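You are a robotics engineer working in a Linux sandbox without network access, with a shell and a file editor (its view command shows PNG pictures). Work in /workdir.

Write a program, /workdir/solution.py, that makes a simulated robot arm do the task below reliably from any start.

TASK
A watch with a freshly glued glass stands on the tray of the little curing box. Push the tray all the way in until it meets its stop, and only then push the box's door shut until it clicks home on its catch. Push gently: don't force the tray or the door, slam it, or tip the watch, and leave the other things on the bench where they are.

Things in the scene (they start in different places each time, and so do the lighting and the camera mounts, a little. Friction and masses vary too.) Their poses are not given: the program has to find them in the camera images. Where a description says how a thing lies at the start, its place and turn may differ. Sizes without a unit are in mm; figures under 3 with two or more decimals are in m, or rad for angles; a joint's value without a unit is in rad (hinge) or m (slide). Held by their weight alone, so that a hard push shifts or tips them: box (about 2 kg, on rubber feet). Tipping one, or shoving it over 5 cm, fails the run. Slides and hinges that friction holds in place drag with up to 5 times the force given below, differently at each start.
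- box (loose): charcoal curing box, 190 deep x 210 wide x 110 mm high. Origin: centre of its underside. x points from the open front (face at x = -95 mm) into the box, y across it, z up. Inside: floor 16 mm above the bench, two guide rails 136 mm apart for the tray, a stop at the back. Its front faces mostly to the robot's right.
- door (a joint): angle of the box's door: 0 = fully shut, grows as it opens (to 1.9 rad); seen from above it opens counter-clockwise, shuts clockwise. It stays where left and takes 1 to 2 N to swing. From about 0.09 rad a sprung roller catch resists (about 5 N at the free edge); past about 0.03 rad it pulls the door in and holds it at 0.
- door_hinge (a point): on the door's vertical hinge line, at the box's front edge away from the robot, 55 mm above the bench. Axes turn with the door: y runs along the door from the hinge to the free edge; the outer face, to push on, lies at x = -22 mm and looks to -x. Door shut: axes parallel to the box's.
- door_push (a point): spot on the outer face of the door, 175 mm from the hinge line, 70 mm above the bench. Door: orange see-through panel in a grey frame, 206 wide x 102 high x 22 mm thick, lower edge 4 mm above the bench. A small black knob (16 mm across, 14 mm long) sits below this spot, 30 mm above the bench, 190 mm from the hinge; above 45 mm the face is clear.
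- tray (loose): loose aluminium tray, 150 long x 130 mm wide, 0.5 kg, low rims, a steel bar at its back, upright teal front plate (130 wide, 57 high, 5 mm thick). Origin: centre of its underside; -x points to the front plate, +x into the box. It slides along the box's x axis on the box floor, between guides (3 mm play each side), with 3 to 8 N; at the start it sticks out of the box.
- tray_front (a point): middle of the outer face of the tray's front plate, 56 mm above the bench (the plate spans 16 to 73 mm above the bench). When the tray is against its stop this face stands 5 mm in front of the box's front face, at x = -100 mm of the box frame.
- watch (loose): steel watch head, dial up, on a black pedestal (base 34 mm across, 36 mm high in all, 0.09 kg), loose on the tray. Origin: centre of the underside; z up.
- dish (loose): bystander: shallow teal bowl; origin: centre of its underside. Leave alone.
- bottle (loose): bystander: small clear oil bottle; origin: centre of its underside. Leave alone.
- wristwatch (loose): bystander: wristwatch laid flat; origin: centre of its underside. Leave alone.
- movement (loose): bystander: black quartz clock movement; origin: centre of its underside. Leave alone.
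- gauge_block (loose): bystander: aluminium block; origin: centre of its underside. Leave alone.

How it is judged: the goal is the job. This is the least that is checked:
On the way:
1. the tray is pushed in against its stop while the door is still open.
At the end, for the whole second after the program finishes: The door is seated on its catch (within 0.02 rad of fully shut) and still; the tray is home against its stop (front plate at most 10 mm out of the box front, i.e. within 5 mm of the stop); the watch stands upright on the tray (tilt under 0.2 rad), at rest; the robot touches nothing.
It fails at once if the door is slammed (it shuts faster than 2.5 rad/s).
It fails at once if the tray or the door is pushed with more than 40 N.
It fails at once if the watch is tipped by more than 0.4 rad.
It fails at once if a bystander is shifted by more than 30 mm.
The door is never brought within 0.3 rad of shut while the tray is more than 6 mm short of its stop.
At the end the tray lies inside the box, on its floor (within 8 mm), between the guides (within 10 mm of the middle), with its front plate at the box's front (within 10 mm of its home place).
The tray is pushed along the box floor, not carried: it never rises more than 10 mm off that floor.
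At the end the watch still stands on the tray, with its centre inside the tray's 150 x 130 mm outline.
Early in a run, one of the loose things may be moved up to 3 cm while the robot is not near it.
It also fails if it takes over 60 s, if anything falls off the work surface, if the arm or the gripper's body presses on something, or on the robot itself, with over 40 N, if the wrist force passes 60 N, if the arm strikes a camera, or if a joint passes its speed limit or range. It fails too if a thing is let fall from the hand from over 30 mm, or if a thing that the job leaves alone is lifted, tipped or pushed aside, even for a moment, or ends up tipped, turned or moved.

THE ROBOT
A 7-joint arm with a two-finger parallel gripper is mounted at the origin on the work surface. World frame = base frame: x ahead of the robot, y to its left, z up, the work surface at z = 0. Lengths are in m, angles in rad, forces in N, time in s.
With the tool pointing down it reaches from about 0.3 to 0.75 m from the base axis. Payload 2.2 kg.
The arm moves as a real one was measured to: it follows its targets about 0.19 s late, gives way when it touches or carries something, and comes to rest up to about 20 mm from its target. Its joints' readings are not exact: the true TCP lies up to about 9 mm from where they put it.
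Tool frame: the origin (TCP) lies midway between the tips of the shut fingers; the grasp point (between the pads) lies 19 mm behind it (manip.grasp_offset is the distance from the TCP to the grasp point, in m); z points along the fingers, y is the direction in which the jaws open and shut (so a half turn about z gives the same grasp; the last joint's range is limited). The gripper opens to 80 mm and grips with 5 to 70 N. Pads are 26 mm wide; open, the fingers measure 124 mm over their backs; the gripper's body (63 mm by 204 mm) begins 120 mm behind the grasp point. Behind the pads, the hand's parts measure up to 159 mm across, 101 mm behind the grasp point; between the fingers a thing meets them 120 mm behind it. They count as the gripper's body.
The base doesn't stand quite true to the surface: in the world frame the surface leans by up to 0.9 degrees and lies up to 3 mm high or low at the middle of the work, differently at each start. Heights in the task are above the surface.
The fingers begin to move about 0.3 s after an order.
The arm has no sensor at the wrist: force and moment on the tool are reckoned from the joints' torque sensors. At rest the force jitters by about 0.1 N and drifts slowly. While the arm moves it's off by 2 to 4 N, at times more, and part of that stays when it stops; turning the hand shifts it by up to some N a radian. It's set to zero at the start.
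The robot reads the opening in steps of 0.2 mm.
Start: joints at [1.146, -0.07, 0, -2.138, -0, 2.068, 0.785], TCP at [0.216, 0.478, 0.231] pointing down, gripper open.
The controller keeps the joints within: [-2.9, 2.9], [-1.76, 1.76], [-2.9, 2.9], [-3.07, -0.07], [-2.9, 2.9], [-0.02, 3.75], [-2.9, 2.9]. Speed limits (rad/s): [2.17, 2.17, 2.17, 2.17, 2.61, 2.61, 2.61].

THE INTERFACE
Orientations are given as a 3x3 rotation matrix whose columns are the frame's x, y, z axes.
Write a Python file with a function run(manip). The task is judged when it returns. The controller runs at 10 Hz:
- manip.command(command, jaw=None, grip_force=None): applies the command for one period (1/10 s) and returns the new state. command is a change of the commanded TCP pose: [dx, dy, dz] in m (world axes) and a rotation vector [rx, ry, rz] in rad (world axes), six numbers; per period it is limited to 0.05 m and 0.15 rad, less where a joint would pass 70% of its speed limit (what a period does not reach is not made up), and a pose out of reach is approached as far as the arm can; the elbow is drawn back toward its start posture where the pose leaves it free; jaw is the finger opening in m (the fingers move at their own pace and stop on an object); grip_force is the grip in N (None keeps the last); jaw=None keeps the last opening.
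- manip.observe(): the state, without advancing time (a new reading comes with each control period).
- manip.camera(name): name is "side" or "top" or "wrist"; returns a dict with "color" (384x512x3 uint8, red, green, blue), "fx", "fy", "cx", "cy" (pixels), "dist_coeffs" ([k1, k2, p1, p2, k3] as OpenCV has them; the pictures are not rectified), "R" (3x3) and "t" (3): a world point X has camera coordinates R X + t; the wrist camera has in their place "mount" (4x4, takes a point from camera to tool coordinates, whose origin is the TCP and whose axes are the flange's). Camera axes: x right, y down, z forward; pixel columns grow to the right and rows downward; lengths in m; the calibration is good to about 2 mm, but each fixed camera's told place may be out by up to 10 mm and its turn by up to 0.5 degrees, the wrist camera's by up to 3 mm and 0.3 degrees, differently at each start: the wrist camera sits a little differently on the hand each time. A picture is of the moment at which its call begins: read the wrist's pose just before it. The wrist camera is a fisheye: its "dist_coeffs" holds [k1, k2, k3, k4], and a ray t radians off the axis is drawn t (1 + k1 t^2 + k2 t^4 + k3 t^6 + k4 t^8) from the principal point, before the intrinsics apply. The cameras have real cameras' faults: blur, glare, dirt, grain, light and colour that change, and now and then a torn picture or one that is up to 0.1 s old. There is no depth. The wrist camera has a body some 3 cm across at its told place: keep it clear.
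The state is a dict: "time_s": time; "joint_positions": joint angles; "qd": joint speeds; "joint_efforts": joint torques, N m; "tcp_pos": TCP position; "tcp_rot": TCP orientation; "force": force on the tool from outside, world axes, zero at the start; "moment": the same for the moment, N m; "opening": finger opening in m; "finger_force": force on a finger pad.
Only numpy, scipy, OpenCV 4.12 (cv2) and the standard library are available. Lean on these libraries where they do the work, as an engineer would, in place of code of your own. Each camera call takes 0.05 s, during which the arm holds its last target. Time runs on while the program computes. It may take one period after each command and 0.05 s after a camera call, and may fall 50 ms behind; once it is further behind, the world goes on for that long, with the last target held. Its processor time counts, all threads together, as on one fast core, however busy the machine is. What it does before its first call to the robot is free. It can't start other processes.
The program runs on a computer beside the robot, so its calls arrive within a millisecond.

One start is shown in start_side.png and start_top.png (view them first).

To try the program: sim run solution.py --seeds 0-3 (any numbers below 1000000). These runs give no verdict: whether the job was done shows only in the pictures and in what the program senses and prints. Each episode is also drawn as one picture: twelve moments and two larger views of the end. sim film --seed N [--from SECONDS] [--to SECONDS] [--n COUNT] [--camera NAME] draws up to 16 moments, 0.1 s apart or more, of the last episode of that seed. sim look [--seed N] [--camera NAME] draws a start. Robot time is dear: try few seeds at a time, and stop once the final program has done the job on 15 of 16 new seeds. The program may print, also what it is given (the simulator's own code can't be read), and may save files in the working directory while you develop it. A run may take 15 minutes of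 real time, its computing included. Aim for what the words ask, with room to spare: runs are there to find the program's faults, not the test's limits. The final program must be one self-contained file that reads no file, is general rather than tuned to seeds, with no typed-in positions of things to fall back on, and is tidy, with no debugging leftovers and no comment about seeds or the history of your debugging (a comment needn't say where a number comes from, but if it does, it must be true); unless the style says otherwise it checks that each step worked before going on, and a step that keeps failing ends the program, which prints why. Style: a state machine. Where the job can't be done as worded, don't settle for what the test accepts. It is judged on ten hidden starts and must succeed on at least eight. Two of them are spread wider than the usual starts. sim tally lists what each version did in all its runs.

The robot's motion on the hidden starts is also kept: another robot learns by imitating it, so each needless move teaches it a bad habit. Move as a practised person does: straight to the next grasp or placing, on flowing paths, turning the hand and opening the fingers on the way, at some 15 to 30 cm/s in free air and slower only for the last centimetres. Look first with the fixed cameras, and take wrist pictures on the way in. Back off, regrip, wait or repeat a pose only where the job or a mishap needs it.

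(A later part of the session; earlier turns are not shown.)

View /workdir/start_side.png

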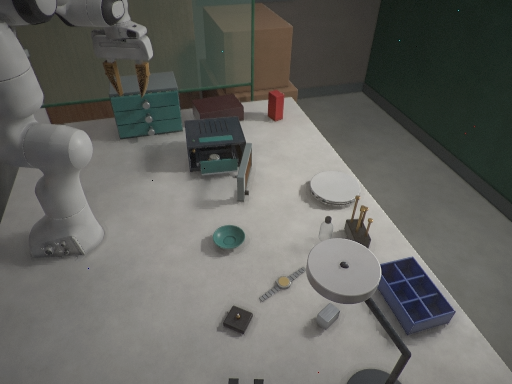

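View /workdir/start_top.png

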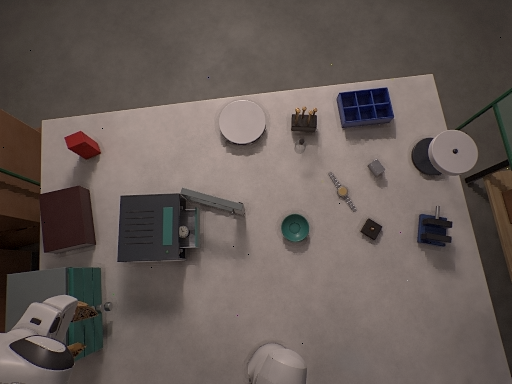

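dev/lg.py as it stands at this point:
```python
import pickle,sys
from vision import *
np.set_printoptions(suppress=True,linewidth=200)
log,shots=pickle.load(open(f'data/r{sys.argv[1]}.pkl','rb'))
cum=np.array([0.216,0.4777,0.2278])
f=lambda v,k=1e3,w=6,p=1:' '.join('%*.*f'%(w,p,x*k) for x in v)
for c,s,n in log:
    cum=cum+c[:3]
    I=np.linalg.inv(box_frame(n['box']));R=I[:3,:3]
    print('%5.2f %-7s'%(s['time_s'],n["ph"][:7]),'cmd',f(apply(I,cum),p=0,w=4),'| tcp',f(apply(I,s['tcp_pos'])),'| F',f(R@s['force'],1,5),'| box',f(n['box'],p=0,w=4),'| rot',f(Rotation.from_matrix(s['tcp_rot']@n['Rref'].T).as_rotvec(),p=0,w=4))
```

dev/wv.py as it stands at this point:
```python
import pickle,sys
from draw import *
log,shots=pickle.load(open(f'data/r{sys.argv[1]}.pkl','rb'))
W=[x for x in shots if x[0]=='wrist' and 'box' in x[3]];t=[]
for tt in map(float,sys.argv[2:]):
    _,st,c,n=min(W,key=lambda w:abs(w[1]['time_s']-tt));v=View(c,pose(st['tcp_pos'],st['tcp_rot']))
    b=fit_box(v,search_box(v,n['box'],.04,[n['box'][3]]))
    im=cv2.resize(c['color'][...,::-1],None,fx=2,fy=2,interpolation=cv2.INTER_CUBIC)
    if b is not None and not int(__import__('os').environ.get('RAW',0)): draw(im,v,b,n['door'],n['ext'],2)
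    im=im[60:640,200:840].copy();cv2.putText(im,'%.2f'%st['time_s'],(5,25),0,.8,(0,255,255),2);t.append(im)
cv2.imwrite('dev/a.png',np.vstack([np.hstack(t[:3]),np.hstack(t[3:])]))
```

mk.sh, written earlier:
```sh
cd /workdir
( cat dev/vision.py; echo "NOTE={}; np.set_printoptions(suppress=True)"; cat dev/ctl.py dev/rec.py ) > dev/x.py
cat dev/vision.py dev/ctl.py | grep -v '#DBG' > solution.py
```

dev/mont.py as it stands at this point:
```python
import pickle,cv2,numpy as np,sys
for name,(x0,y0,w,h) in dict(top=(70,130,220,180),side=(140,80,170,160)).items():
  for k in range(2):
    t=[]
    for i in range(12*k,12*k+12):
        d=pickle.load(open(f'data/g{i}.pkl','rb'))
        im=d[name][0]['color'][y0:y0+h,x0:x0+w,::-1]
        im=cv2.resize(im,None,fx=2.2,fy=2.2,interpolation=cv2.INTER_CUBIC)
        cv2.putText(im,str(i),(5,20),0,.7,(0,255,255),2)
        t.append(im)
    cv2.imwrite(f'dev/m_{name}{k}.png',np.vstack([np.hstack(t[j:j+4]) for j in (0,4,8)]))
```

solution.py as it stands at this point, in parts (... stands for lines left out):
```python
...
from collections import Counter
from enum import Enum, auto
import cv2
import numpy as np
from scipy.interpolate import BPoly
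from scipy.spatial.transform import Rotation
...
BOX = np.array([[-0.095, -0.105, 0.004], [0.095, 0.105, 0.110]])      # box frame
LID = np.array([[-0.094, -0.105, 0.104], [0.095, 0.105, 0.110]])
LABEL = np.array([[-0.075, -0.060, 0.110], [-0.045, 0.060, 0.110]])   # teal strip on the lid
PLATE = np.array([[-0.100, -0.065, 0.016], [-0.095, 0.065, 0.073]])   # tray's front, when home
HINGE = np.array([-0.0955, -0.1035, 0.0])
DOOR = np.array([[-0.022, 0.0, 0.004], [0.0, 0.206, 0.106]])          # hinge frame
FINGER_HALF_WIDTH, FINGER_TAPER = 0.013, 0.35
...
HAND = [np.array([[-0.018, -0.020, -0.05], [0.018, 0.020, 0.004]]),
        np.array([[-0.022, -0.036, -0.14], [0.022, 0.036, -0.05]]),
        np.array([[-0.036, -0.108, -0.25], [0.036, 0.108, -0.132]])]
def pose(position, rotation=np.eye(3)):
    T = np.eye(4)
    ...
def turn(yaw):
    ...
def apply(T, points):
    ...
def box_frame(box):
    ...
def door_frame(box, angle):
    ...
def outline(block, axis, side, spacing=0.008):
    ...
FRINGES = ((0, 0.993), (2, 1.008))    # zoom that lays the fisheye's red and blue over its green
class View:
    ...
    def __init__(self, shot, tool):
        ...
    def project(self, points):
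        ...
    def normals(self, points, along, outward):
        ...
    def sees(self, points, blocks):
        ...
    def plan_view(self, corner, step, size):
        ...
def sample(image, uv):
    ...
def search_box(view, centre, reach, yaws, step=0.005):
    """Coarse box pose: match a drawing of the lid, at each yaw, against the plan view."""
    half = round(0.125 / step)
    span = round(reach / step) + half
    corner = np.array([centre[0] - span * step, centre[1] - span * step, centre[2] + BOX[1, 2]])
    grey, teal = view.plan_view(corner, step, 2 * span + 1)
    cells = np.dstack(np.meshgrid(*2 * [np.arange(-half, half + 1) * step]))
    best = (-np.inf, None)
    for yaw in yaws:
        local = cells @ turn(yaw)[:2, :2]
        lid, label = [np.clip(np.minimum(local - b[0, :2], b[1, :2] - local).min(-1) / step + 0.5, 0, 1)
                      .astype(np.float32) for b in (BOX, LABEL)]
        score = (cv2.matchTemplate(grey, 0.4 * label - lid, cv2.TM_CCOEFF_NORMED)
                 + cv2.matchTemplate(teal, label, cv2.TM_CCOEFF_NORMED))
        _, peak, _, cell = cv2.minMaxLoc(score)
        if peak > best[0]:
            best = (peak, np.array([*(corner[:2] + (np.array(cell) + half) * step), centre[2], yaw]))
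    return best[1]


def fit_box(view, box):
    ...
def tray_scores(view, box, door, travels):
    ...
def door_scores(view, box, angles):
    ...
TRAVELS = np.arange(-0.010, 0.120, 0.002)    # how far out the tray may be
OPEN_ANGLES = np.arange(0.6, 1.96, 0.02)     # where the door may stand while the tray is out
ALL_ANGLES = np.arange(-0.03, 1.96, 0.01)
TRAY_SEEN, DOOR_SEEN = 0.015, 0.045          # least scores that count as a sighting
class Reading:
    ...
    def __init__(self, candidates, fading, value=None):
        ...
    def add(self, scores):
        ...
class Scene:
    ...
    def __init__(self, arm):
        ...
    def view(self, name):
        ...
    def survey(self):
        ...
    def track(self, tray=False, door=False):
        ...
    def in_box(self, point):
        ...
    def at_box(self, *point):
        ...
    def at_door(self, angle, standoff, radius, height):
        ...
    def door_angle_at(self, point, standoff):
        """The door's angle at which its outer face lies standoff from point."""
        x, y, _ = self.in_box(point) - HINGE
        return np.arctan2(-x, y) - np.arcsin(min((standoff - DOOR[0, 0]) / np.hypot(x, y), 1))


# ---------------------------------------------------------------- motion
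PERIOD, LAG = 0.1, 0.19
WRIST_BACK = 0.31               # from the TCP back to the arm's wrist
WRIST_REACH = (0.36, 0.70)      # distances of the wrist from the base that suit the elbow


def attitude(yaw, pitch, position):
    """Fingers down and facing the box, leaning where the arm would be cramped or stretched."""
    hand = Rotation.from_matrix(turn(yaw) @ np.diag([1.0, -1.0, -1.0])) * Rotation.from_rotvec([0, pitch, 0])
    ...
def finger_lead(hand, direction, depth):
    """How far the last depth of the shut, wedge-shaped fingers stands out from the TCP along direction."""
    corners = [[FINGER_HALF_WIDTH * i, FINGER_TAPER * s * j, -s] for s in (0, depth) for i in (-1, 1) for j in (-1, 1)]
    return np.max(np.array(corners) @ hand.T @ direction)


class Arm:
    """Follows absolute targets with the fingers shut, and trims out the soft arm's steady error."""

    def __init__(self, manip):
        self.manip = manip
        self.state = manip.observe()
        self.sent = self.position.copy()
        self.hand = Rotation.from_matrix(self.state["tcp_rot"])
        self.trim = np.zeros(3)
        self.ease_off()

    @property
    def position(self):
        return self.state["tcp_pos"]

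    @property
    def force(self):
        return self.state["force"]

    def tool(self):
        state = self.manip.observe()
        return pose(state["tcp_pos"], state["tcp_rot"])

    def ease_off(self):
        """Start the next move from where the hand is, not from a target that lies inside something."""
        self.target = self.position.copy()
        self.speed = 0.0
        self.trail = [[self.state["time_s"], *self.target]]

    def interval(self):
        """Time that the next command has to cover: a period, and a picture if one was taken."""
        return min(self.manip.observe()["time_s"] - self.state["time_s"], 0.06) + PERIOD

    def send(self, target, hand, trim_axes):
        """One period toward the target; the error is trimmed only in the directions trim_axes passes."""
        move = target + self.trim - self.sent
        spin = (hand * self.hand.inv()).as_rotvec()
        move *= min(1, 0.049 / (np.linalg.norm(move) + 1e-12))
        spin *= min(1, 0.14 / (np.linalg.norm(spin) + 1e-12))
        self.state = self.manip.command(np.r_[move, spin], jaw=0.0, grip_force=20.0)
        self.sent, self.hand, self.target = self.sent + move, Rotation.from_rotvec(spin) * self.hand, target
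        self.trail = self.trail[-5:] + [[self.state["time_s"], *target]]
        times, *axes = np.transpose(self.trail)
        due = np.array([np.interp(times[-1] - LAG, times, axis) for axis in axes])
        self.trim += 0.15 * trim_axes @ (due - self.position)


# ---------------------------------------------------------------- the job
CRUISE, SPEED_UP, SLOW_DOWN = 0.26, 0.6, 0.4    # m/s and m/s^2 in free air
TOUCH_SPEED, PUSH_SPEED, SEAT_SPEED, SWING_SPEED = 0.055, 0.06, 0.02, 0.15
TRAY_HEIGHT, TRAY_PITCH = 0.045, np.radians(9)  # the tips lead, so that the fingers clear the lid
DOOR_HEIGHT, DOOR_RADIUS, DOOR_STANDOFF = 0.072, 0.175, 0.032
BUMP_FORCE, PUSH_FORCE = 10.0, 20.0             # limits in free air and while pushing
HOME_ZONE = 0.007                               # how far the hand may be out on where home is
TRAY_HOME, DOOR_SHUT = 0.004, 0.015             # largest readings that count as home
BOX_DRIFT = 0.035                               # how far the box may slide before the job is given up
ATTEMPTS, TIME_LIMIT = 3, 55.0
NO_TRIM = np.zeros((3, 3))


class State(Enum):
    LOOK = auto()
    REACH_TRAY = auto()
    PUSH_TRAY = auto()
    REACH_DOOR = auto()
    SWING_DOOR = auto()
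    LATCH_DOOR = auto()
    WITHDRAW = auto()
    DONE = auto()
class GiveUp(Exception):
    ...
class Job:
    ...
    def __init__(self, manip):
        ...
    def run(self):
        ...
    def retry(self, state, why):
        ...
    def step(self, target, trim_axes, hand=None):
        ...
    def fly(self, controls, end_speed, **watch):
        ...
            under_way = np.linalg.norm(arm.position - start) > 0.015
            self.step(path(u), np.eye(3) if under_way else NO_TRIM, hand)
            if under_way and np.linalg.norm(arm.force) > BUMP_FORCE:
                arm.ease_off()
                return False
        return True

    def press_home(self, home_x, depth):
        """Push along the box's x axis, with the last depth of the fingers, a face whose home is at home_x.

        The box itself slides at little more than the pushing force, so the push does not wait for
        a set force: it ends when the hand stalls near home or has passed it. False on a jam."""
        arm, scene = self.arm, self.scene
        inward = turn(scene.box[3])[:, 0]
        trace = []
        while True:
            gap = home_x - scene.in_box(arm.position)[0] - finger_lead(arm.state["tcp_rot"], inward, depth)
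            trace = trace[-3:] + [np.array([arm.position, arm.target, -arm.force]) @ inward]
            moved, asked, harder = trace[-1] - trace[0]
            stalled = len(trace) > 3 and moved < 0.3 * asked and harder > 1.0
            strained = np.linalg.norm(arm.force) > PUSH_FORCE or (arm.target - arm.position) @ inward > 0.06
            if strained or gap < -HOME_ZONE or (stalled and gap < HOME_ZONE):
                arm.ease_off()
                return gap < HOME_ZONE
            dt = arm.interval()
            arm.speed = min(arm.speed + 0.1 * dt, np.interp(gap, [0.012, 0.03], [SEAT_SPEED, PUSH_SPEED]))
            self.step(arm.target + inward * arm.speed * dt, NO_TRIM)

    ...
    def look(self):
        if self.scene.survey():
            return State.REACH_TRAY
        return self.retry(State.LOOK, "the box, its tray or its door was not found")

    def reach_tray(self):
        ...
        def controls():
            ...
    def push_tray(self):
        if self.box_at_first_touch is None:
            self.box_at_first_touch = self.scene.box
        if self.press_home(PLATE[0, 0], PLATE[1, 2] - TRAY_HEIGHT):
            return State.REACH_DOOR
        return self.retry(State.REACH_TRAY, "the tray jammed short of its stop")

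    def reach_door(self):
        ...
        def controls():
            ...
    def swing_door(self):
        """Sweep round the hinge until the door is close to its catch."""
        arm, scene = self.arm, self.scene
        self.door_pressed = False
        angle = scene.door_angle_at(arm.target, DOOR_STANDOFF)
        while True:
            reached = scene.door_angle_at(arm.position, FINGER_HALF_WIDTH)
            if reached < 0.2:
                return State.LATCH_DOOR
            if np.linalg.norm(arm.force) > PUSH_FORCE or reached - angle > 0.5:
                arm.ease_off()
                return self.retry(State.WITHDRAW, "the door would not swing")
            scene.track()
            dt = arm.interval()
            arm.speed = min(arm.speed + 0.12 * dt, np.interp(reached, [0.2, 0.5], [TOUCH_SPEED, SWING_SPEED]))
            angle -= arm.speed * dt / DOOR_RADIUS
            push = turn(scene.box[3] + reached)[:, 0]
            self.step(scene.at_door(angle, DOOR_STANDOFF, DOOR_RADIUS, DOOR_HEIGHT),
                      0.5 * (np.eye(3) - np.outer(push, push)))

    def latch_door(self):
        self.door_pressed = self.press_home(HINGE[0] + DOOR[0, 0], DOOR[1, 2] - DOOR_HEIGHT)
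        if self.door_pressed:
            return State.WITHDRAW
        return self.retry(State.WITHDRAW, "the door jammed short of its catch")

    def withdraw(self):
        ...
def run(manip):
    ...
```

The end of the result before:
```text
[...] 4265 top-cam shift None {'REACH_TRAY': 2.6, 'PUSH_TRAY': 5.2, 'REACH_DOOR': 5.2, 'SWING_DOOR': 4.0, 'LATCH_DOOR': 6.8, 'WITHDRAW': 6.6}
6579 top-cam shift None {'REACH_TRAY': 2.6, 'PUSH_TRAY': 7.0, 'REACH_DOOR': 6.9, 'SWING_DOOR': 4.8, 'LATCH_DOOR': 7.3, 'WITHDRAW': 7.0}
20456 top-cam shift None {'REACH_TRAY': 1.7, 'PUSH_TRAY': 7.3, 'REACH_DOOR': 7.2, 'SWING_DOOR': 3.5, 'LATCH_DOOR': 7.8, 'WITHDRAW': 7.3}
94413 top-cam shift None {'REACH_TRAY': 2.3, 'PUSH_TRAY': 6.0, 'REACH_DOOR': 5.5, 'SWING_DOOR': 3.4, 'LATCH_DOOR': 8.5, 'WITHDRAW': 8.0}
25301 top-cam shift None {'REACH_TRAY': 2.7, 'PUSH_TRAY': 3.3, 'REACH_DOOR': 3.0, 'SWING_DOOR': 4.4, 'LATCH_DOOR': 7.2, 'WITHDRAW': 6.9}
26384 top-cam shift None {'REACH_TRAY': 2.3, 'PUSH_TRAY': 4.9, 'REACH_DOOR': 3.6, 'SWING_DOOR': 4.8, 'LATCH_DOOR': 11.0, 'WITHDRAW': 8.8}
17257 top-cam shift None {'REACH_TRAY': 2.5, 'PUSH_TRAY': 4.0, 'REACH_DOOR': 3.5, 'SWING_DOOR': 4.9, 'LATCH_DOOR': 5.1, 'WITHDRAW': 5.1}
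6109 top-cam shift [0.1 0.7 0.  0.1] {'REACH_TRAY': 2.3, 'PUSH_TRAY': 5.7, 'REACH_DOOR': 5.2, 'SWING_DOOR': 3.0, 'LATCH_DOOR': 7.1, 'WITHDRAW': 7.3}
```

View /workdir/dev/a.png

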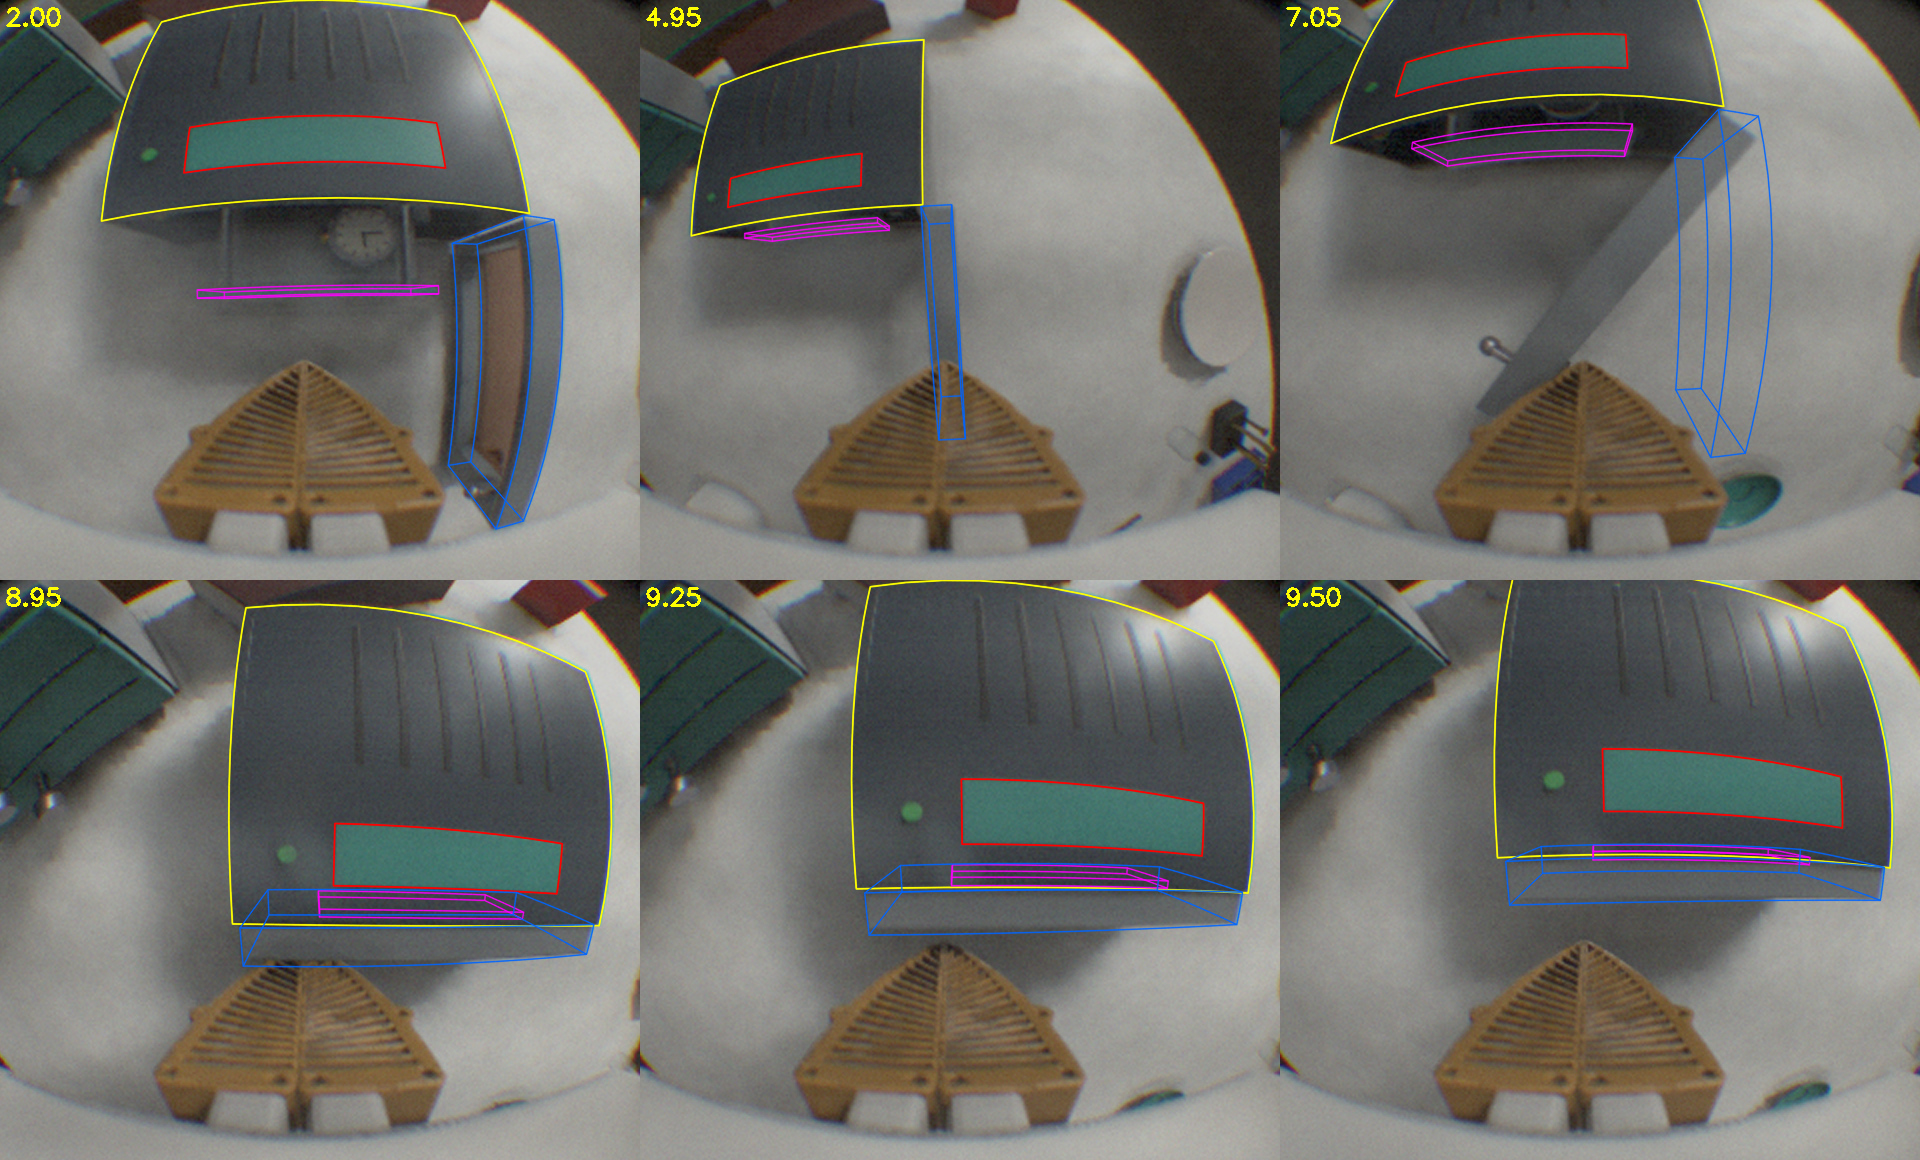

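```bash
cd /workdir; cat > dev/t10.py <<'E'
import pickle,numpy as np
np.set_printoptions(suppress=True,precision=1)
for tau in (.15,.19,.22,.25,.28,.31):
    E=[]
    for key in '4265 6579 20456 94413 25301 26384 17257 6109'.split():
        log,_=pickle.load(open(f'data/r{key}.pkl','rb'))
        t=np.array([s['time_s'] for c,s,n in log]);P=np.array([s['tcp_pos'] for c,s,n in log]);C=np.array([0.216,0.4777,0.2278])+np.cumsum([c[:3] for c,s,n in log],0)
        m=np.array([n['ph'].startswith('REACH') and np.linalg.norm(s['force'])<3 for c,s,n in log])&(t>.6)
        e=(np.column_stack([np.interp(t-tau,t,C[:,k]) for k in range(3)])-P)[m];E.append(e)
    print(tau,np.vstack([e-e.mean(0) for e in E]).std(0)*1e3,np.vstack(E).mean(0)*1e3)
E
python3 dev/t10.py
```

```text
0.15 [ 9.   8.8 12.6] [  8.  -11.4  -2.3]
0.19 [7.8 5.6 8.2] [ 4.5 -5.8 -0.7]
0.22 [7.6 3.8 5.3] [ 1.8 -1.7  0.6]
0.25 [8.  3.4 3.7] [-0.8  2.5  1.8]
0.28 [9.1 4.7 5. ] [-3.5  6.6  3. ]
0.31 [10.3  6.7  7.8] [-6.1 10.9  4.2]
```

```bash
cd /workdir; python3 - <<'E'
s=open('dev/ctl.py').read()
def rep(a,b):
    global s
    assert a in s,a
    s=s.replace(a,b)
rep("PERIOD, LAG = 0.1, 0.19\n","PERIOD = 0.1\nLAG = 0.24                      # of the arm behind its targets, with a picture between commands\n")
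rep("BUMP_FORCE, PUSH_FORCE = 10.0, 20.0             # limits in free air and while pushing\n","BUMP_FORCE, PUSH_FORCE = 10.0, 20.0             # limits in free air and while pushing\nSEAT_FORCE = 3.5                                # least push on a stop; as much again for each retry\n")
rep("def press_home(self, home_x, depth):","def press_home(self, home_x, depth, retries):")
rep("""        The box itself slides at little more than the pushing force, so the push does not wait for
        a set force: it ends when the hand stalls near home or has passed it. False on a jam.""","""        The box itself slides at some 10 N, so the push does not wait for a large force: it ends
        when the hand stalls near home or has passed it. False on a jam.""")
rep("""            trace = trace[-3:] + [np.array([arm.position, arm.target, -arm.force]) @ inward]
            moved, asked, harder = trace[-1] - trace[0]
            stalled = len(trace) > 3 and moved < 0.3 * asked and harder > 1.0
""","""            trace = trace[-2:] + [np.array([arm.position, arm.target]) @ inward]
            moved, asked = trace[-1] - trace[0]
            stalled = len(trace) > 2 and abs(moved) < 0.25 * asked and -arm.force @ inward > SEAT_FORCE * (1 + retries)
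""")
rep("trace[-1][2])) #DBG","-arm.force@inward)) #DBG")
rep("PLATE[1, 2] - TRAY_HEIGHT):","PLATE[1, 2] - TRAY_HEIGHT, self.failures[State.REACH_DOOR]):")
rep("self.press_home(HINGE[0] + DOOR[0, 0], DOOR[1, 2] - DOOR_HEIGHT)","self.press_home(HINGE[0] + DOOR[0, 0], DOOR[1, 2] - DOOR_HEIGHT,\n                                            self.failures[State.WITHDRAW])")
rep("np.interp(reached, [0.2, 0.5], [TOUCH_SPEED, SWING_SPEED])","np.interp(reached, [0.25, 0.65], [0.04, SWING_SPEED])")
open('dev/ctl.py','w').write(s)
E
sh dev/mk.sh
cat > dev/t11.py <<'E'
import pickle,time
from x import *
rng=np.random.default_rng(0)
print('side-only survey')
for i in range(24):
    d=pickle.load(open(f'data/g{i}.pkl','rb'));tool=pose(d['state']['tcp_pos'],d['state']['tcp_rot']);r=[]
    for n in('top','side'):
        v=View(d[n][1],tool);t0=time.time();b=fit_box(v,search_box(v,[.5,.1,0],.45,np.radians(np.arange(15,166,7.5))))
        r.append(None if b is None else np.r_[b,OPEN_ANGLES[door_scores(v,b,OPEN_ANGLES).argmax()]])
    print(i,None if r[1] is None else ((r[1]-r[0])*1e3).round(),end='; ')
print('\nwrist recovery from a wrong prior')
ok=n=wrong=0;T=[]
for key in '4265 6579 20456 94413 25301 26384 17257 6109'.split():
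    log,shots=pickle.load(open(f'data/r{key}.pkl','rb'))
    for nm,st,c,no in shots:
        if nm!='wrist' or 'box' not in no or no['ph']!='REACH_TRAY': continue
        t0=time.time();v=View(c,pose(st['tcp_pos'],st['tcp_rot']));a=rng.uniform(0,6.3);p=no['box']+[.045*np.cos(a),.045*np.sin(a),rng.uniform(-.012,.012),rng.uniform(-.2,.2)]
        b=fit_box(v,search_box(v,p,.06,p[3]+np.array([-.12,0,.12])));n+=1
        if b is not None:
            tray_scores(v,b,1.4,TRAVELS);door_scores(v,b,OPEN_ANGLES);T.append(time.time()-t0)
            e=b-no['box'];good=np.linalg.norm(e[:2])<.025 and abs(e[3])<.04;ok+=good;wrong+=not good
            if not good: print(key,st['time_s'],e.round(3),v.q)
print(n,ok,wrong,np.mean(T),np.max(T))
E
cd dev; ln -sfn ../data data; OMP_NUM_THREADS=1 python3 t11.py
```

```text
side-only survey
0 [-12.   1.   0. -12.  80.]; 1 None; 2 [-3. 11.  0. 11. 40.]; 3 None; 4 [-1.  3.  0.  2. 80.]; 5 [ -1.  19.   0.   2. 100.]; 6 [ 11.  17.   0.  17. -40.]; 7 [-4. 16.  0.  4. 40.]; 8 [ -5. -13.   0.   6. -40.]; 9 [-22.  -3.   0.  18.   0.]; 10 [-2. 25.  0. -2. 60.]; 11 None; 12 [-16.   0.   0.  26.  20.]; 13 [-12.  -5.   0. -31.  60.]; 14 None; 15 [-3. -8.  0. -9. 40.]; 16 [ 7.  5.  0. -2.  0.]; 17 [ 5. -5.  0. -9. 60.]; 18 [-1. 22.  0. 13. 20.]; 19 [-3. -1.  0. 17. 60.]; 20 [  2. -13.   0.  -3.   0.]; 21 [-1.  9.  0.  2.  0.]; 22 [-15. -23.   0. -24.  20.]; 23 [-18.  -0.   0.  14.   0.]; 
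wrist recovery from a wrong prior
26384 0.65 [ 0.02  -0.016 -0.013  0.018] (np.float64(0.8), np.float64(0.803030303030303))
6109 0.5 [ 0.04  -0.017 -0.019  0.015] (np.float64(1.0), np.float64(1.0))
119 115 2 0.01976768175760905 0.0214540958404541
```

```bash
cd /workdir; python3 - <<'E'
s=open('dev/x.py').read()
a="            if strained or gap < -HOME_ZONE"
s=s.replace(a,"            if retries==0 and gap<(0.009 if home_x>-0.11 else 0.02): arm.ease_off(); return True\n"+a)
open('dev/inj.py','w').write(s)
E
sim run dev/inj.py --seeds 10-10; sim run dev/x.py --seeds 11-16 | grep -vE "drawn|missed 0|printed"
```

```text
seed 10: ran (13.5 s)
  peaks (forces smoothed over 0.04 s; joint_speed as a share of its limit): {'wrist_N': 8.39, 'joint_speed': 0.45}
  printed:
    0.00 LOOK missed 0
    survey top [0.597 0.24  0.    0.94 ] door 1.439 0.095 tray 0.0607 0.067
    0.00 REACH_TRAY missed 0
       n 17 [0.599 0.24  0.006 0.954] tray 63.7 0.165 door 1.409 0.085
    2.60 PUSH_TRAY missed 0
    4.10 REACH_DOOR missed 0
        [0.597 0.236 0.003 0.956] tray 0.8 0.032 door 1.419 0.052
    5.90 SWING_DOOR missed 0
    8.15 LATCH_DOOR missed 0
    8.45 WITHDRAW missed 0
        [0.599 0.241 0.007 0.958] moved [-0.  1.  1.  4.] door 0.072 0.091
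    WITHDRAW: the door is not on its catch (it reads 0.07 rad); going to SWING_DOOR.
    9.05 SWING_DOOR missed 0
    9.95 LATCH_DOOR missed 0
       end gap -3.3 F 7.5
    11.45 WITHDRAW missed 0
        [0.599 0.241 0.007 0.957] moved [-0.  1.  1.  3.] door -0.001 0.088
    Done: the tray is home and the door is on its catch.
    log 28463
seed 10 drawn, picture: /workdir/pics/film_37_10.png
1 run
seed 11: ran (11.15 s)
  peaks (forces smoothed over 0.04 s; joint_speed as a share of its limit): {'wrist_N': 7.54, 'joint_speed': 0.37}
    survey top [0.616 0.305 0.    0.872] door 1.281 0.096 tray 0.0257 0.044
       n 9 [0.635 0.303 0.002 0.877] tray 27.7 0.133 door 1.259 0.092
    2.45 PUSH_TRAY missed 7
       end gap -2.6 F 4.8
    3.85 REACH_DOOR missed 7
        [ 0.633  0.303 -0.005  0.888] tray 0.3 0.038 door 1.264 0.053
    5.65 SWING_DOOR missed 7
    7.60 LATCH_DOOR missed 7
       end gap -4.2 F 7.9
    9.10 WITHDRAW missed 7
        [0.635 0.304 0.003 0.876] moved [-0.  1.  1. -1.] door -0.006 0.094
    Done: the tray is home and the door is on its catch.
    log 99905
seed 12: ran (11.2 s)
  peaks (forces smoothed over 0.04 s; joint_speed as a share of its limit): {'wrist_N': 8.28, 'joint_speed': 0.32}
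    survey top [0.545 0.368 0.    0.966] door 1.346 0.115 tray 0.0573 0.078
       n 14 [0.549 0.365 0.008 0.977] tray 58.4 0.143 door 1.331 0.098
       end gap -0.7 F 5.2
        [0.548 0.363 0.003 0.985] tray -0.8 0.061 door 1.333 0.057
       end gap -0.9 F 7.4
        [0.55  0.366 0.008 0.973] moved [ 1.  2.  0. -4.] door -0.008 0.107
    Done: the tray is home and the door is on its catch.
    log 6478
seed 13: ran (10.7 s)
  peaks (forces smoothed over 0.04 s; joint_speed as a share of its limit): {'wrist_N': 7.42, 'joint_speed': 0.32}
    survey top [0.619 0.366 0.    1.02 ] door 1.256 0.109 tray 0.0264 0.063
       n 15 [0.617 0.357 0.01  1.026] tray 26.7 0.127 door 1.230 0.092
       end gap -0.4 F 3.6
        [0.615 0.354 0.005 1.029] tray -0.7 0.057 door 1.239 0.059
       end gap -1.9 F 4.7
        [0.617 0.358 0.01  1.028] moved [-0.  2.  0.  2.] door -0.005 0.102
    Done: the tray is home and the door is on its catch.
    log 14559
seed 14: ran (11.75 s)
  peaks (forces smoothed over 0.04 s; joint_speed as a share of its limit): {'wrist_N': 8.18, 'joint_speed': 0.39}
    survey top [0.482 0.38  0.    1.417] door 1.478 0.093 tray 0.0431 0.060
       n 15 [0.493 0.37  0.003 1.419] tray 45.3 0.138 door 1.470 0.092
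       end gap -2.2 F 3.9
        [ 0.49   0.368 -0.003  1.427] tray -0.2 0.060 door 1.474 0.049
       end gap -4.0 F 7.3
        [0.493 0.372 0.005 1.416] moved [-0.  2.  2. -3.] door -0.005 0.096
    Done: the tray is home and the door is on its catch.
    log 22726
seed 15: ran (11.35 s)
  peaks (forces smoothed over 0.04 s; joint_speed as a share of its limit): {'wrist_N': 7.45, 'joint_speed': 0.31}
    survey top [0.548 0.347 0.    0.88 ] door 1.460 0.111 tray 0.0615 0.063
       n 14 [0.551 0.344 0.009 0.885] tray 62.1 0.131 door 1.420 0.092
       end gap -1.7 F 4.8
        [0.551 0.34  0.006 0.888] tray -1.6 0.053 door 1.426 0.052
       end gap -1.5 F 6.9
        [0.552 0.346 0.01  0.887] moved [1. 2. 1. 2.] door -0.004 0.084
    Done: the tray is home and the door is on its catch.
    log 27953
seed 16: ran (12.2 s)
  peaks (forces smoothed over 0.04 s; joint_speed as a share of its limit): {'wrist_N': 8.11, 'joint_speed': 0.45}
    survey top [0.57  0.267 0.    1.077] door 1.476 0.096 tray 0.0672 0.075
       n 12 [0.58  0.272 0.008 1.083] tray 69.1 0.126 door 1.465 0.085
    2.60 PUSH_TRAY missed 5
       end gap -1.7 F 7.0
    4.70 REACH_DOOR missed 5
        [0.578 0.271 0.001 1.087] tray 0.4 0.063 door 1.464 0.048
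    6.50 SWING_DOOR missed 5
    8.75 LATCH_DOOR missed 5
       end gap -3.5 F 7.9
    10.15 WITHDRAW missed 5
        [0.58  0.274 0.009 1.084] moved [-0.  2.  2.  1.] door -0.003 0.096
    Done: the tray is home and the door is on its catch.
    log 11578
6 run
```

```bash
cd /workdir; python3 dev/lg.py 28463 | sed -n '26,38p' | cut -c1-110; python3 dev/lg.py 11578 | sed -n '1,24p' | cut -c1-110;  python3 dev/wv.py 99905 0.2 0.5 0.8 1.1 1.4 2.2
python3 - <<'E'
s=open('dev/inj.py').read().replace("0.009 if","0.022 if");open('dev/inj.py','w').write(s)
E
sim run dev/inj.py --seeds 10-10
```

View /workdir/dev/a.png

```text
 3.50 PUSH_TR cmd -134   -3   44 | tcp -154.0    0.7   44.9 | F  -0.8   0.2   0.3 | box  599  240    6  954 | 
 3.60 PUSH_TR cmd -128   -3   44 | tcp -147.4    0.6   44.9 | F  -0.9   0.4   0.2 | box  599  240    6  954 | 
 3.70 PUSH_TR cmd -122   -3   44 | tcp -140.7    0.5   44.9 | F  -1.5   0.1   1.3 | box  599  240    6  954 | 
 3.80 PUSH_TR cmd -117   -3   44 | tcp -134.1    0.3   44.9 | F  -1.3  -0.1   1.7 | box  599  240    6  954 | 
 3.90 PUSH_TR cmd -113   -3   44 | tcp -127.7    0.1   44.9 | F  -1.3   0.3   0.2 | box  599  240    6  954 | 
 4.00 PUSH_TR cmd -110   -3   44 | tcp -121.8    0.0   44.8 | F  -1.1  -0.2   0.5 | box  599  240    6  954 | 
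 4.10 PUSH_TR cmd -108   -3   44 | tcp -117.2    0.1   44.5 | F  -1.1   0.2  -0.2 | box  599  240    6  954 | 
 4.25 REACH_D cmd -125   -2   50 | tcp -112.9   -0.2   44.2 | F  -0.4   0.7   0.4 | box  599  240    6  956 | 
 4.40 REACH_D cmd -140   -2   72 | tcp -116.3   -3.6   43.5 | F   0.4  -0.1  -0.6 | box  599  239    6  958 | 
 4.55 REACH_D cmd -157  -11  106 | tcp -126.5   -9.1   51.0 | F  -0.3   0.7  -1.4 | box  599  239    6  958 | 
 4.70 REACH_D cmd -176  -30  134 | tcp -141.0  -15.1   76.7 | F  -0.3   0.8  -1.2 | box  599  239    6  959 | 
 4.85 REACH_D cmd -199  -55  154 | tcp -160.2  -26.2  111.4 | F  -0.2   0.4   0.5 | box  598  239    6  959 | 
 5.00 REACH_D cmd -223  -84  162 | tcp -183.7  -45.6  140.6 | F  -0.0   0.3   0.7 | box  598  239    6  959 | 
 0.20 REACH_T cmd    7  400  228 | tcp   17.7  411.0  227.8 | F   0.0   0.2   0.2 | box  570  267    0 1077 | 
 0.35 REACH_T cmd  -12  379  228 | tcp   15.6  407.1  225.8 | F   0.8   0.0   0.7 | box  570  267    0 1077 | 
 0.50 REACH_T cmd  -37  350  225 | tcp    4.4  393.0  222.6 | F   0.1   1.0   0.6 | box  570  267    0 1077 | 
 0.65 REACH_T cmd  -62  320  220 | tcp  -15.3  366.0  221.1 | F   0.5   1.2   0.7 | box  570  267    0 1077 | 
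 0.80 REACH_T cmd  -86  290  215 | tcp  -40.0  332.5  219.5 | F  -0.9   0.4  -0.3 | box  570  267    0 1077 | 
 0.95 REACH_T cmd -111  260  207 | tcp  -66.4  300.1  215.6 | F  -0.7  -0.2   0.1 | box  570  267    0 1077 | 
 1.10 REACH_T cmd -133  230  198 | tcp  -92.6  269.5  209.0 | F  -1.0  -0.1   0.8 | box  570  267    0 1077 | 
 1.25 REACH_T cmd -156  201  184 | tcp -126.5  244.3  194.7 | F  -1.8   0.1   0.3 | box  578  273    5 1079 | 
 1.40 REACH_T cmd -175  171  170 | tcp -149.0  215.3  183.6 | F  -0.8   0.3  -1.1 | box  581  275    8 1081 | 
 1.55 REACH_T cmd -190  140  154 | tcp -165.9  184.5  172.7 | F  -0.1   0.9  -0.2 | box  581  276    9 1082 | 
 1.70 REACH_T cmd -202  108  136 | tcp -181.6  155.4  161.2 | F  -1.0   1.1  -0.8 | box  582  276    9 1083 | 
 1.85 REACH_T cmd -212   77  115 | tcp -195.7  125.9  147.6 | F  -0.5   1.0   0.1 | box  581  275   10 1084 | 
 2.00 REACH_T cmd -217   46   90 | tcp -208.0   97.8  128.4 | F  -1.2  -0.1   0.1 | box  581  274   10 1085 | 
 2.15 REACH_T cmd -215   23   68 | tcp -217.3   72.3  105.6 | F  -0.7  -0.3   0.3 | box  581  274    9 1085 | 
 2.30 REACH_T cmd -208    7   53 | tcp -221.0   46.6   84.1 | F  -1.4   0.1  -0.5 | box  581  273    9 1083 | 
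 2.45 REACH_T cmd -198    0   46 | tcp -216.7   26.6   66.6 | F  -0.8   1.3  -0.2 | box  580  272    8 1082 | 
 2.60 REACH_T cmd -195   -2   45 | tcp -209.4   13.3   54.1 | F  -1.4   0.9  -1.0 | box  580  272    8 1083 | 
 2.70 PUSH_TR cmd -188   -4   44 | tcp -203.9    8.7   48.4 | F  -0.8  -1.2  -1.3 | box  580  272    8 1083 | 
 2.80 PUSH_TR cmd -182   -4   44 | tcp -197.5    6.6   45.4 | F  -0.8  -0.7  -1.3 | box  580  272    8 1083 | 
 2.90 PUSH_TR cmd -176   -4   44 | tcp -191.1    5.1   44.5 | F   0.4   0.2  -1.7 | box  580  272    8 1083 | 
 3.00 PUSH_TR cmd -170   -4   44 | tcp -185.3    3.9   44.6 | F   0.3  -0.1  -0.4 | box  580  272    8 1083 | 
 3.10 PUSH_TR cmd -164   -4   44 | tcp -179.8    3.0   45.0 | F  -3.2   0.0   0.3 | box  580  272    8 1083 | 
 3.20 PUSH_TR cmd -158   -4   44 | tcp -176.4    2.4   44.5 | F  -2.4  -0.5   0.1 | box  580  272    8 1083 | 
 3.30 PUSH_TR cmd -152   -4   44 | tcp -172.2    1.4   44.5 | F  -3.4  -0.5   0.3 | box  580  272    8 1083 | 
seed 10: ran (19.1 s)
  peaks (forces smoothed over 0.04 s; joint_speed as a share of its limit): {'wrist_N': 8.61, 'joint_speed': 0.45}
  printed:
    0.00 LOOK missed 0
    survey top [0.597 0.24  0.    0.94 ] door 1.439 0.095 tray 0.0607 0.067
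    0.00 REACH_TRAY missed 0
       n 17 [0.599 0.24  0.006 0.954] tray 63.7 0.165 door 1.409 0.085
    2.60 PUSH_TRAY missed 0
    3.80 REACH_DOOR missed 0
        [0.597 0.236 0.003 0.955] tray 11.6 0.040 door 1.415 0.055
    REACH_DOOR: the tray is still 12 mm out; going to REACH_TRAY.
    5.60 REACH_TRAY missed 0
       n 18 [0.599 0.239 0.005 0.958] tray 11.6 0.053 door 1.428 0.066
    8.30 PUSH_TRAY missed 0
       end gap -3.1 F 8.0
    9.80 REACH_DOOR missed 0
        [0.597 0.236 0.003 0.955] tray -0.3 0.028 door 1.428 0.048
    11.60 SWING_DOOR missed 0
    13.85 LATCH_DOOR missed 0
    14.15 WITHDRAW missed 0
        [0.599 0.241 0.007 0.958] moved [-0.  1.  1.  4.] door 0.072 0.093
    WITHDRAW: the door is not on its catch (it reads 0.07 rad); going to SWING_DOOR.
    14.75 SWING_DOOR missed 0
    15.65 LATCH_DOOR missed 0
       end gap -3.4 F 7.2
    17.05 WITHDRAW missed 0
        [0.599 0.241 0.007 0.956] moved [-0.  1.  1.  3.] door 0.000 0.087
    Done: the tray is home and the door is on its catch.
    log 28463
seed 10 drawn, picture: /workdir/pics/film_44_10.png
1 run
```

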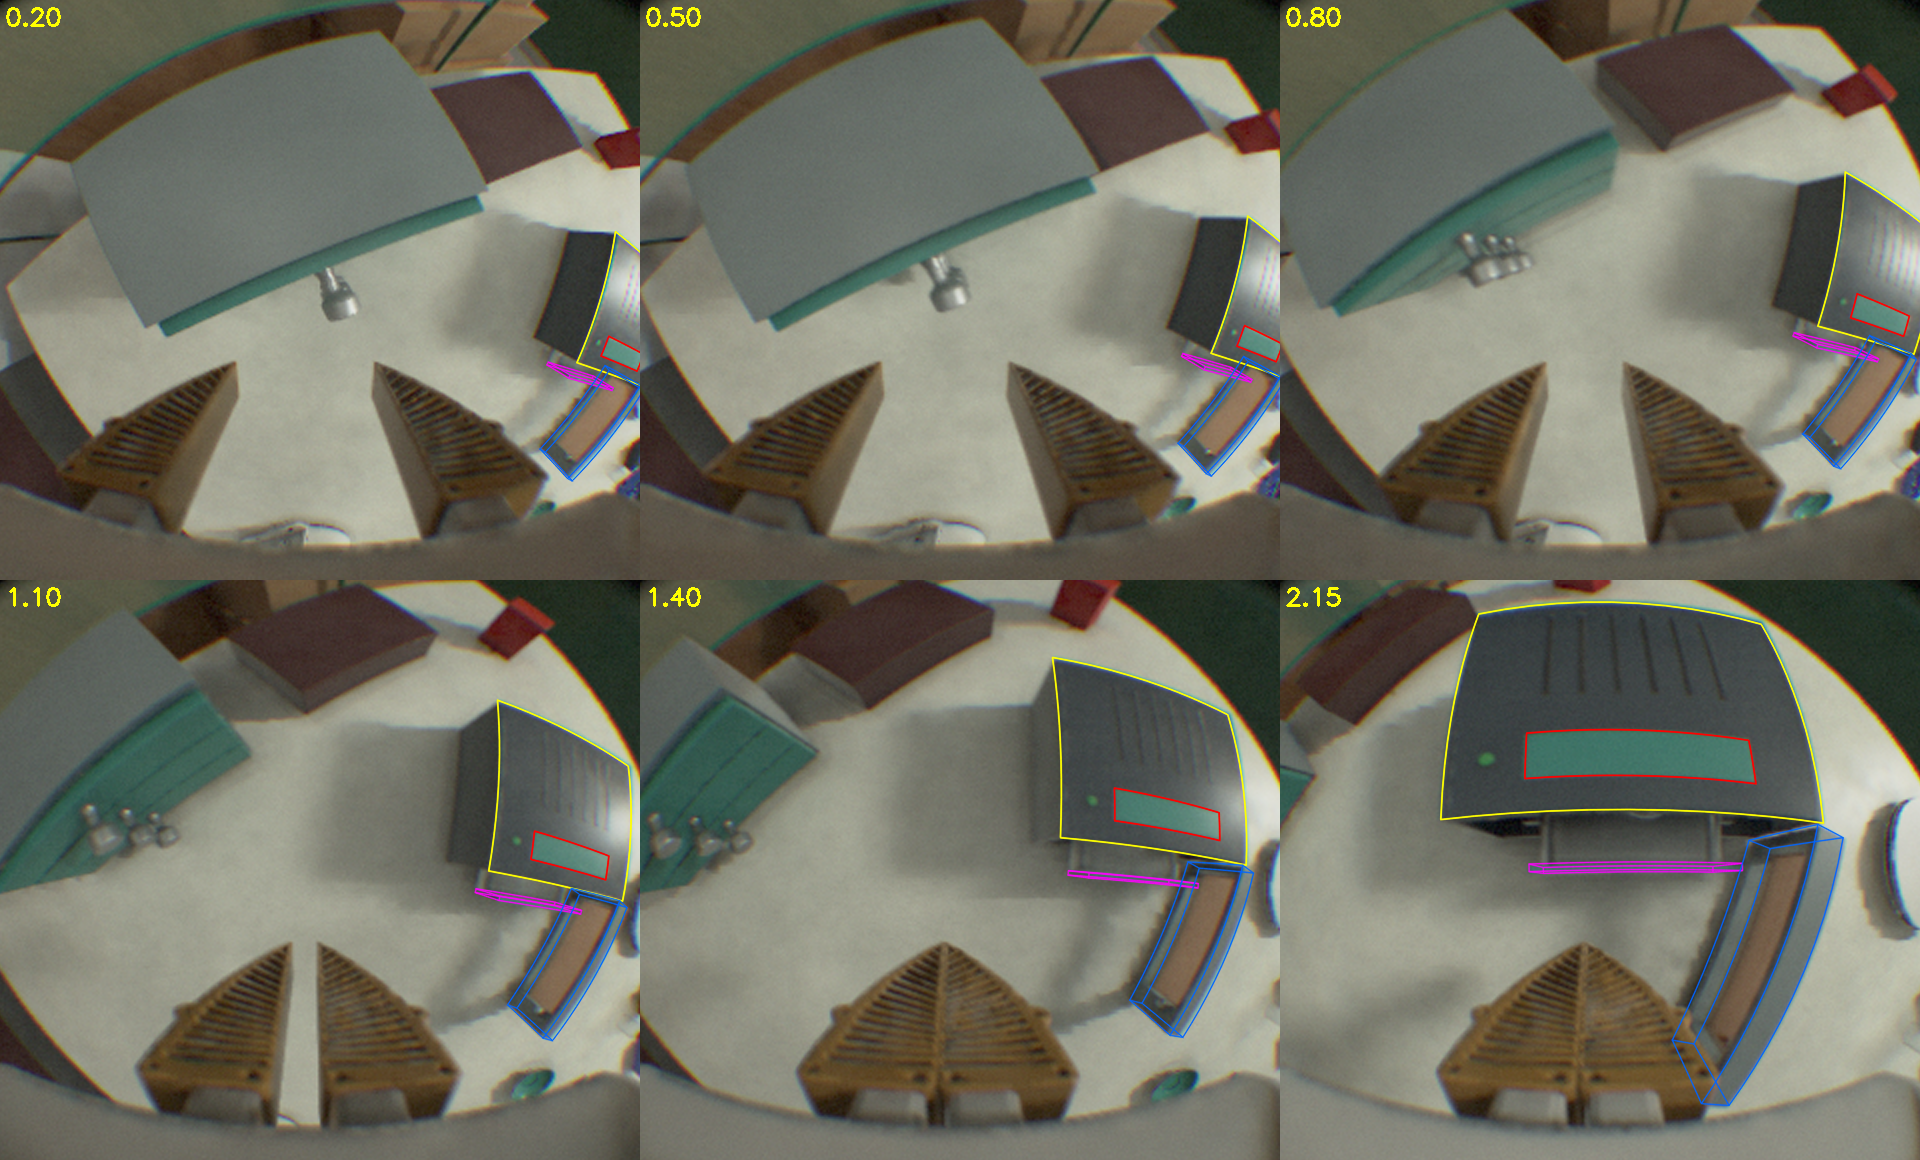

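```bash
cd /workdir/dev; cat > t12.py <<'E'
import pickle,glob,sys,numpy as np
src=open('x.py').read()
old='''        score = (cv2.matchTemplate(grey, 0.4 * label - lid, cv2.TM_CCOEFF_NORMED)
                 + cv2.matchTemplate(teal, label, cv2.TM_CCOEFF_NORMED))'''
assert old in src
logs=[pickle.load(open(f,'rb')) for f in glob.glob('data/r*.pkl')]
G=[pickle.load(open(f'data/g{i}.pkl','rb')) for i in range(24)]
for w in (1,.5,.25,0):
    ns={};exec(src.replace(old,old.replace('(cv2.matchTemplate(grey','(%g*cv2.matchTemplate(grey'%w)),ns);globals().update({k:v for k,v in ns.items() if not k.startswith('__')})
    rng=np.random.default_rng(0);n=miss=wrong=0
    for log,shots in logs:
        for nm,st,c,no in shots:
            if nm!='wrist' or 'box' not in no: continue
            v=View(c,pose(st['tcp_pos'],st['tcp_rot']));a=rng.uniform(0,6.3);p=no['box']+[.03*np.cos(a),.03*np.sin(a),0,rng.uniform(-.15,.15)]
            b=fit_box(v,search_box(v,p,.06,p[3]+np.array([-.12,0,.12])));n+=1
            if b is None: miss+=1
            else: e=b-no['box'];wrong+=not(np.linalg.norm(e[:2])<.035 and abs(e[3])<.05)
    f={}
    for nm in('top','side'):
        f[nm]=0
        for d in G:
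            v=View(d[nm][2],pose(d['state']['tcp_pos'],d['state']['tcp_rot']));f[nm]+=fit_box(v,search_box(v,[.5,.1,0],.45,np.radians(np.arange(15,166,7.5)))) is not None
    print(w,n,'miss',miss,'wrong',wrong,f)
E
OMP_NUM_THREADS=1 python3 t12.py
```

```text
1 886 miss 12 wrong 2 {'top': 24, 'side': 19}
0.5 886 miss 4 wrong 1 {'top': 24, 'side': 22}
0.25 886 miss 3 wrong 1 {'top': 24, 'side': 23}
0 886 miss 4 wrong 1 {'top': 24, 'side': 23}
```

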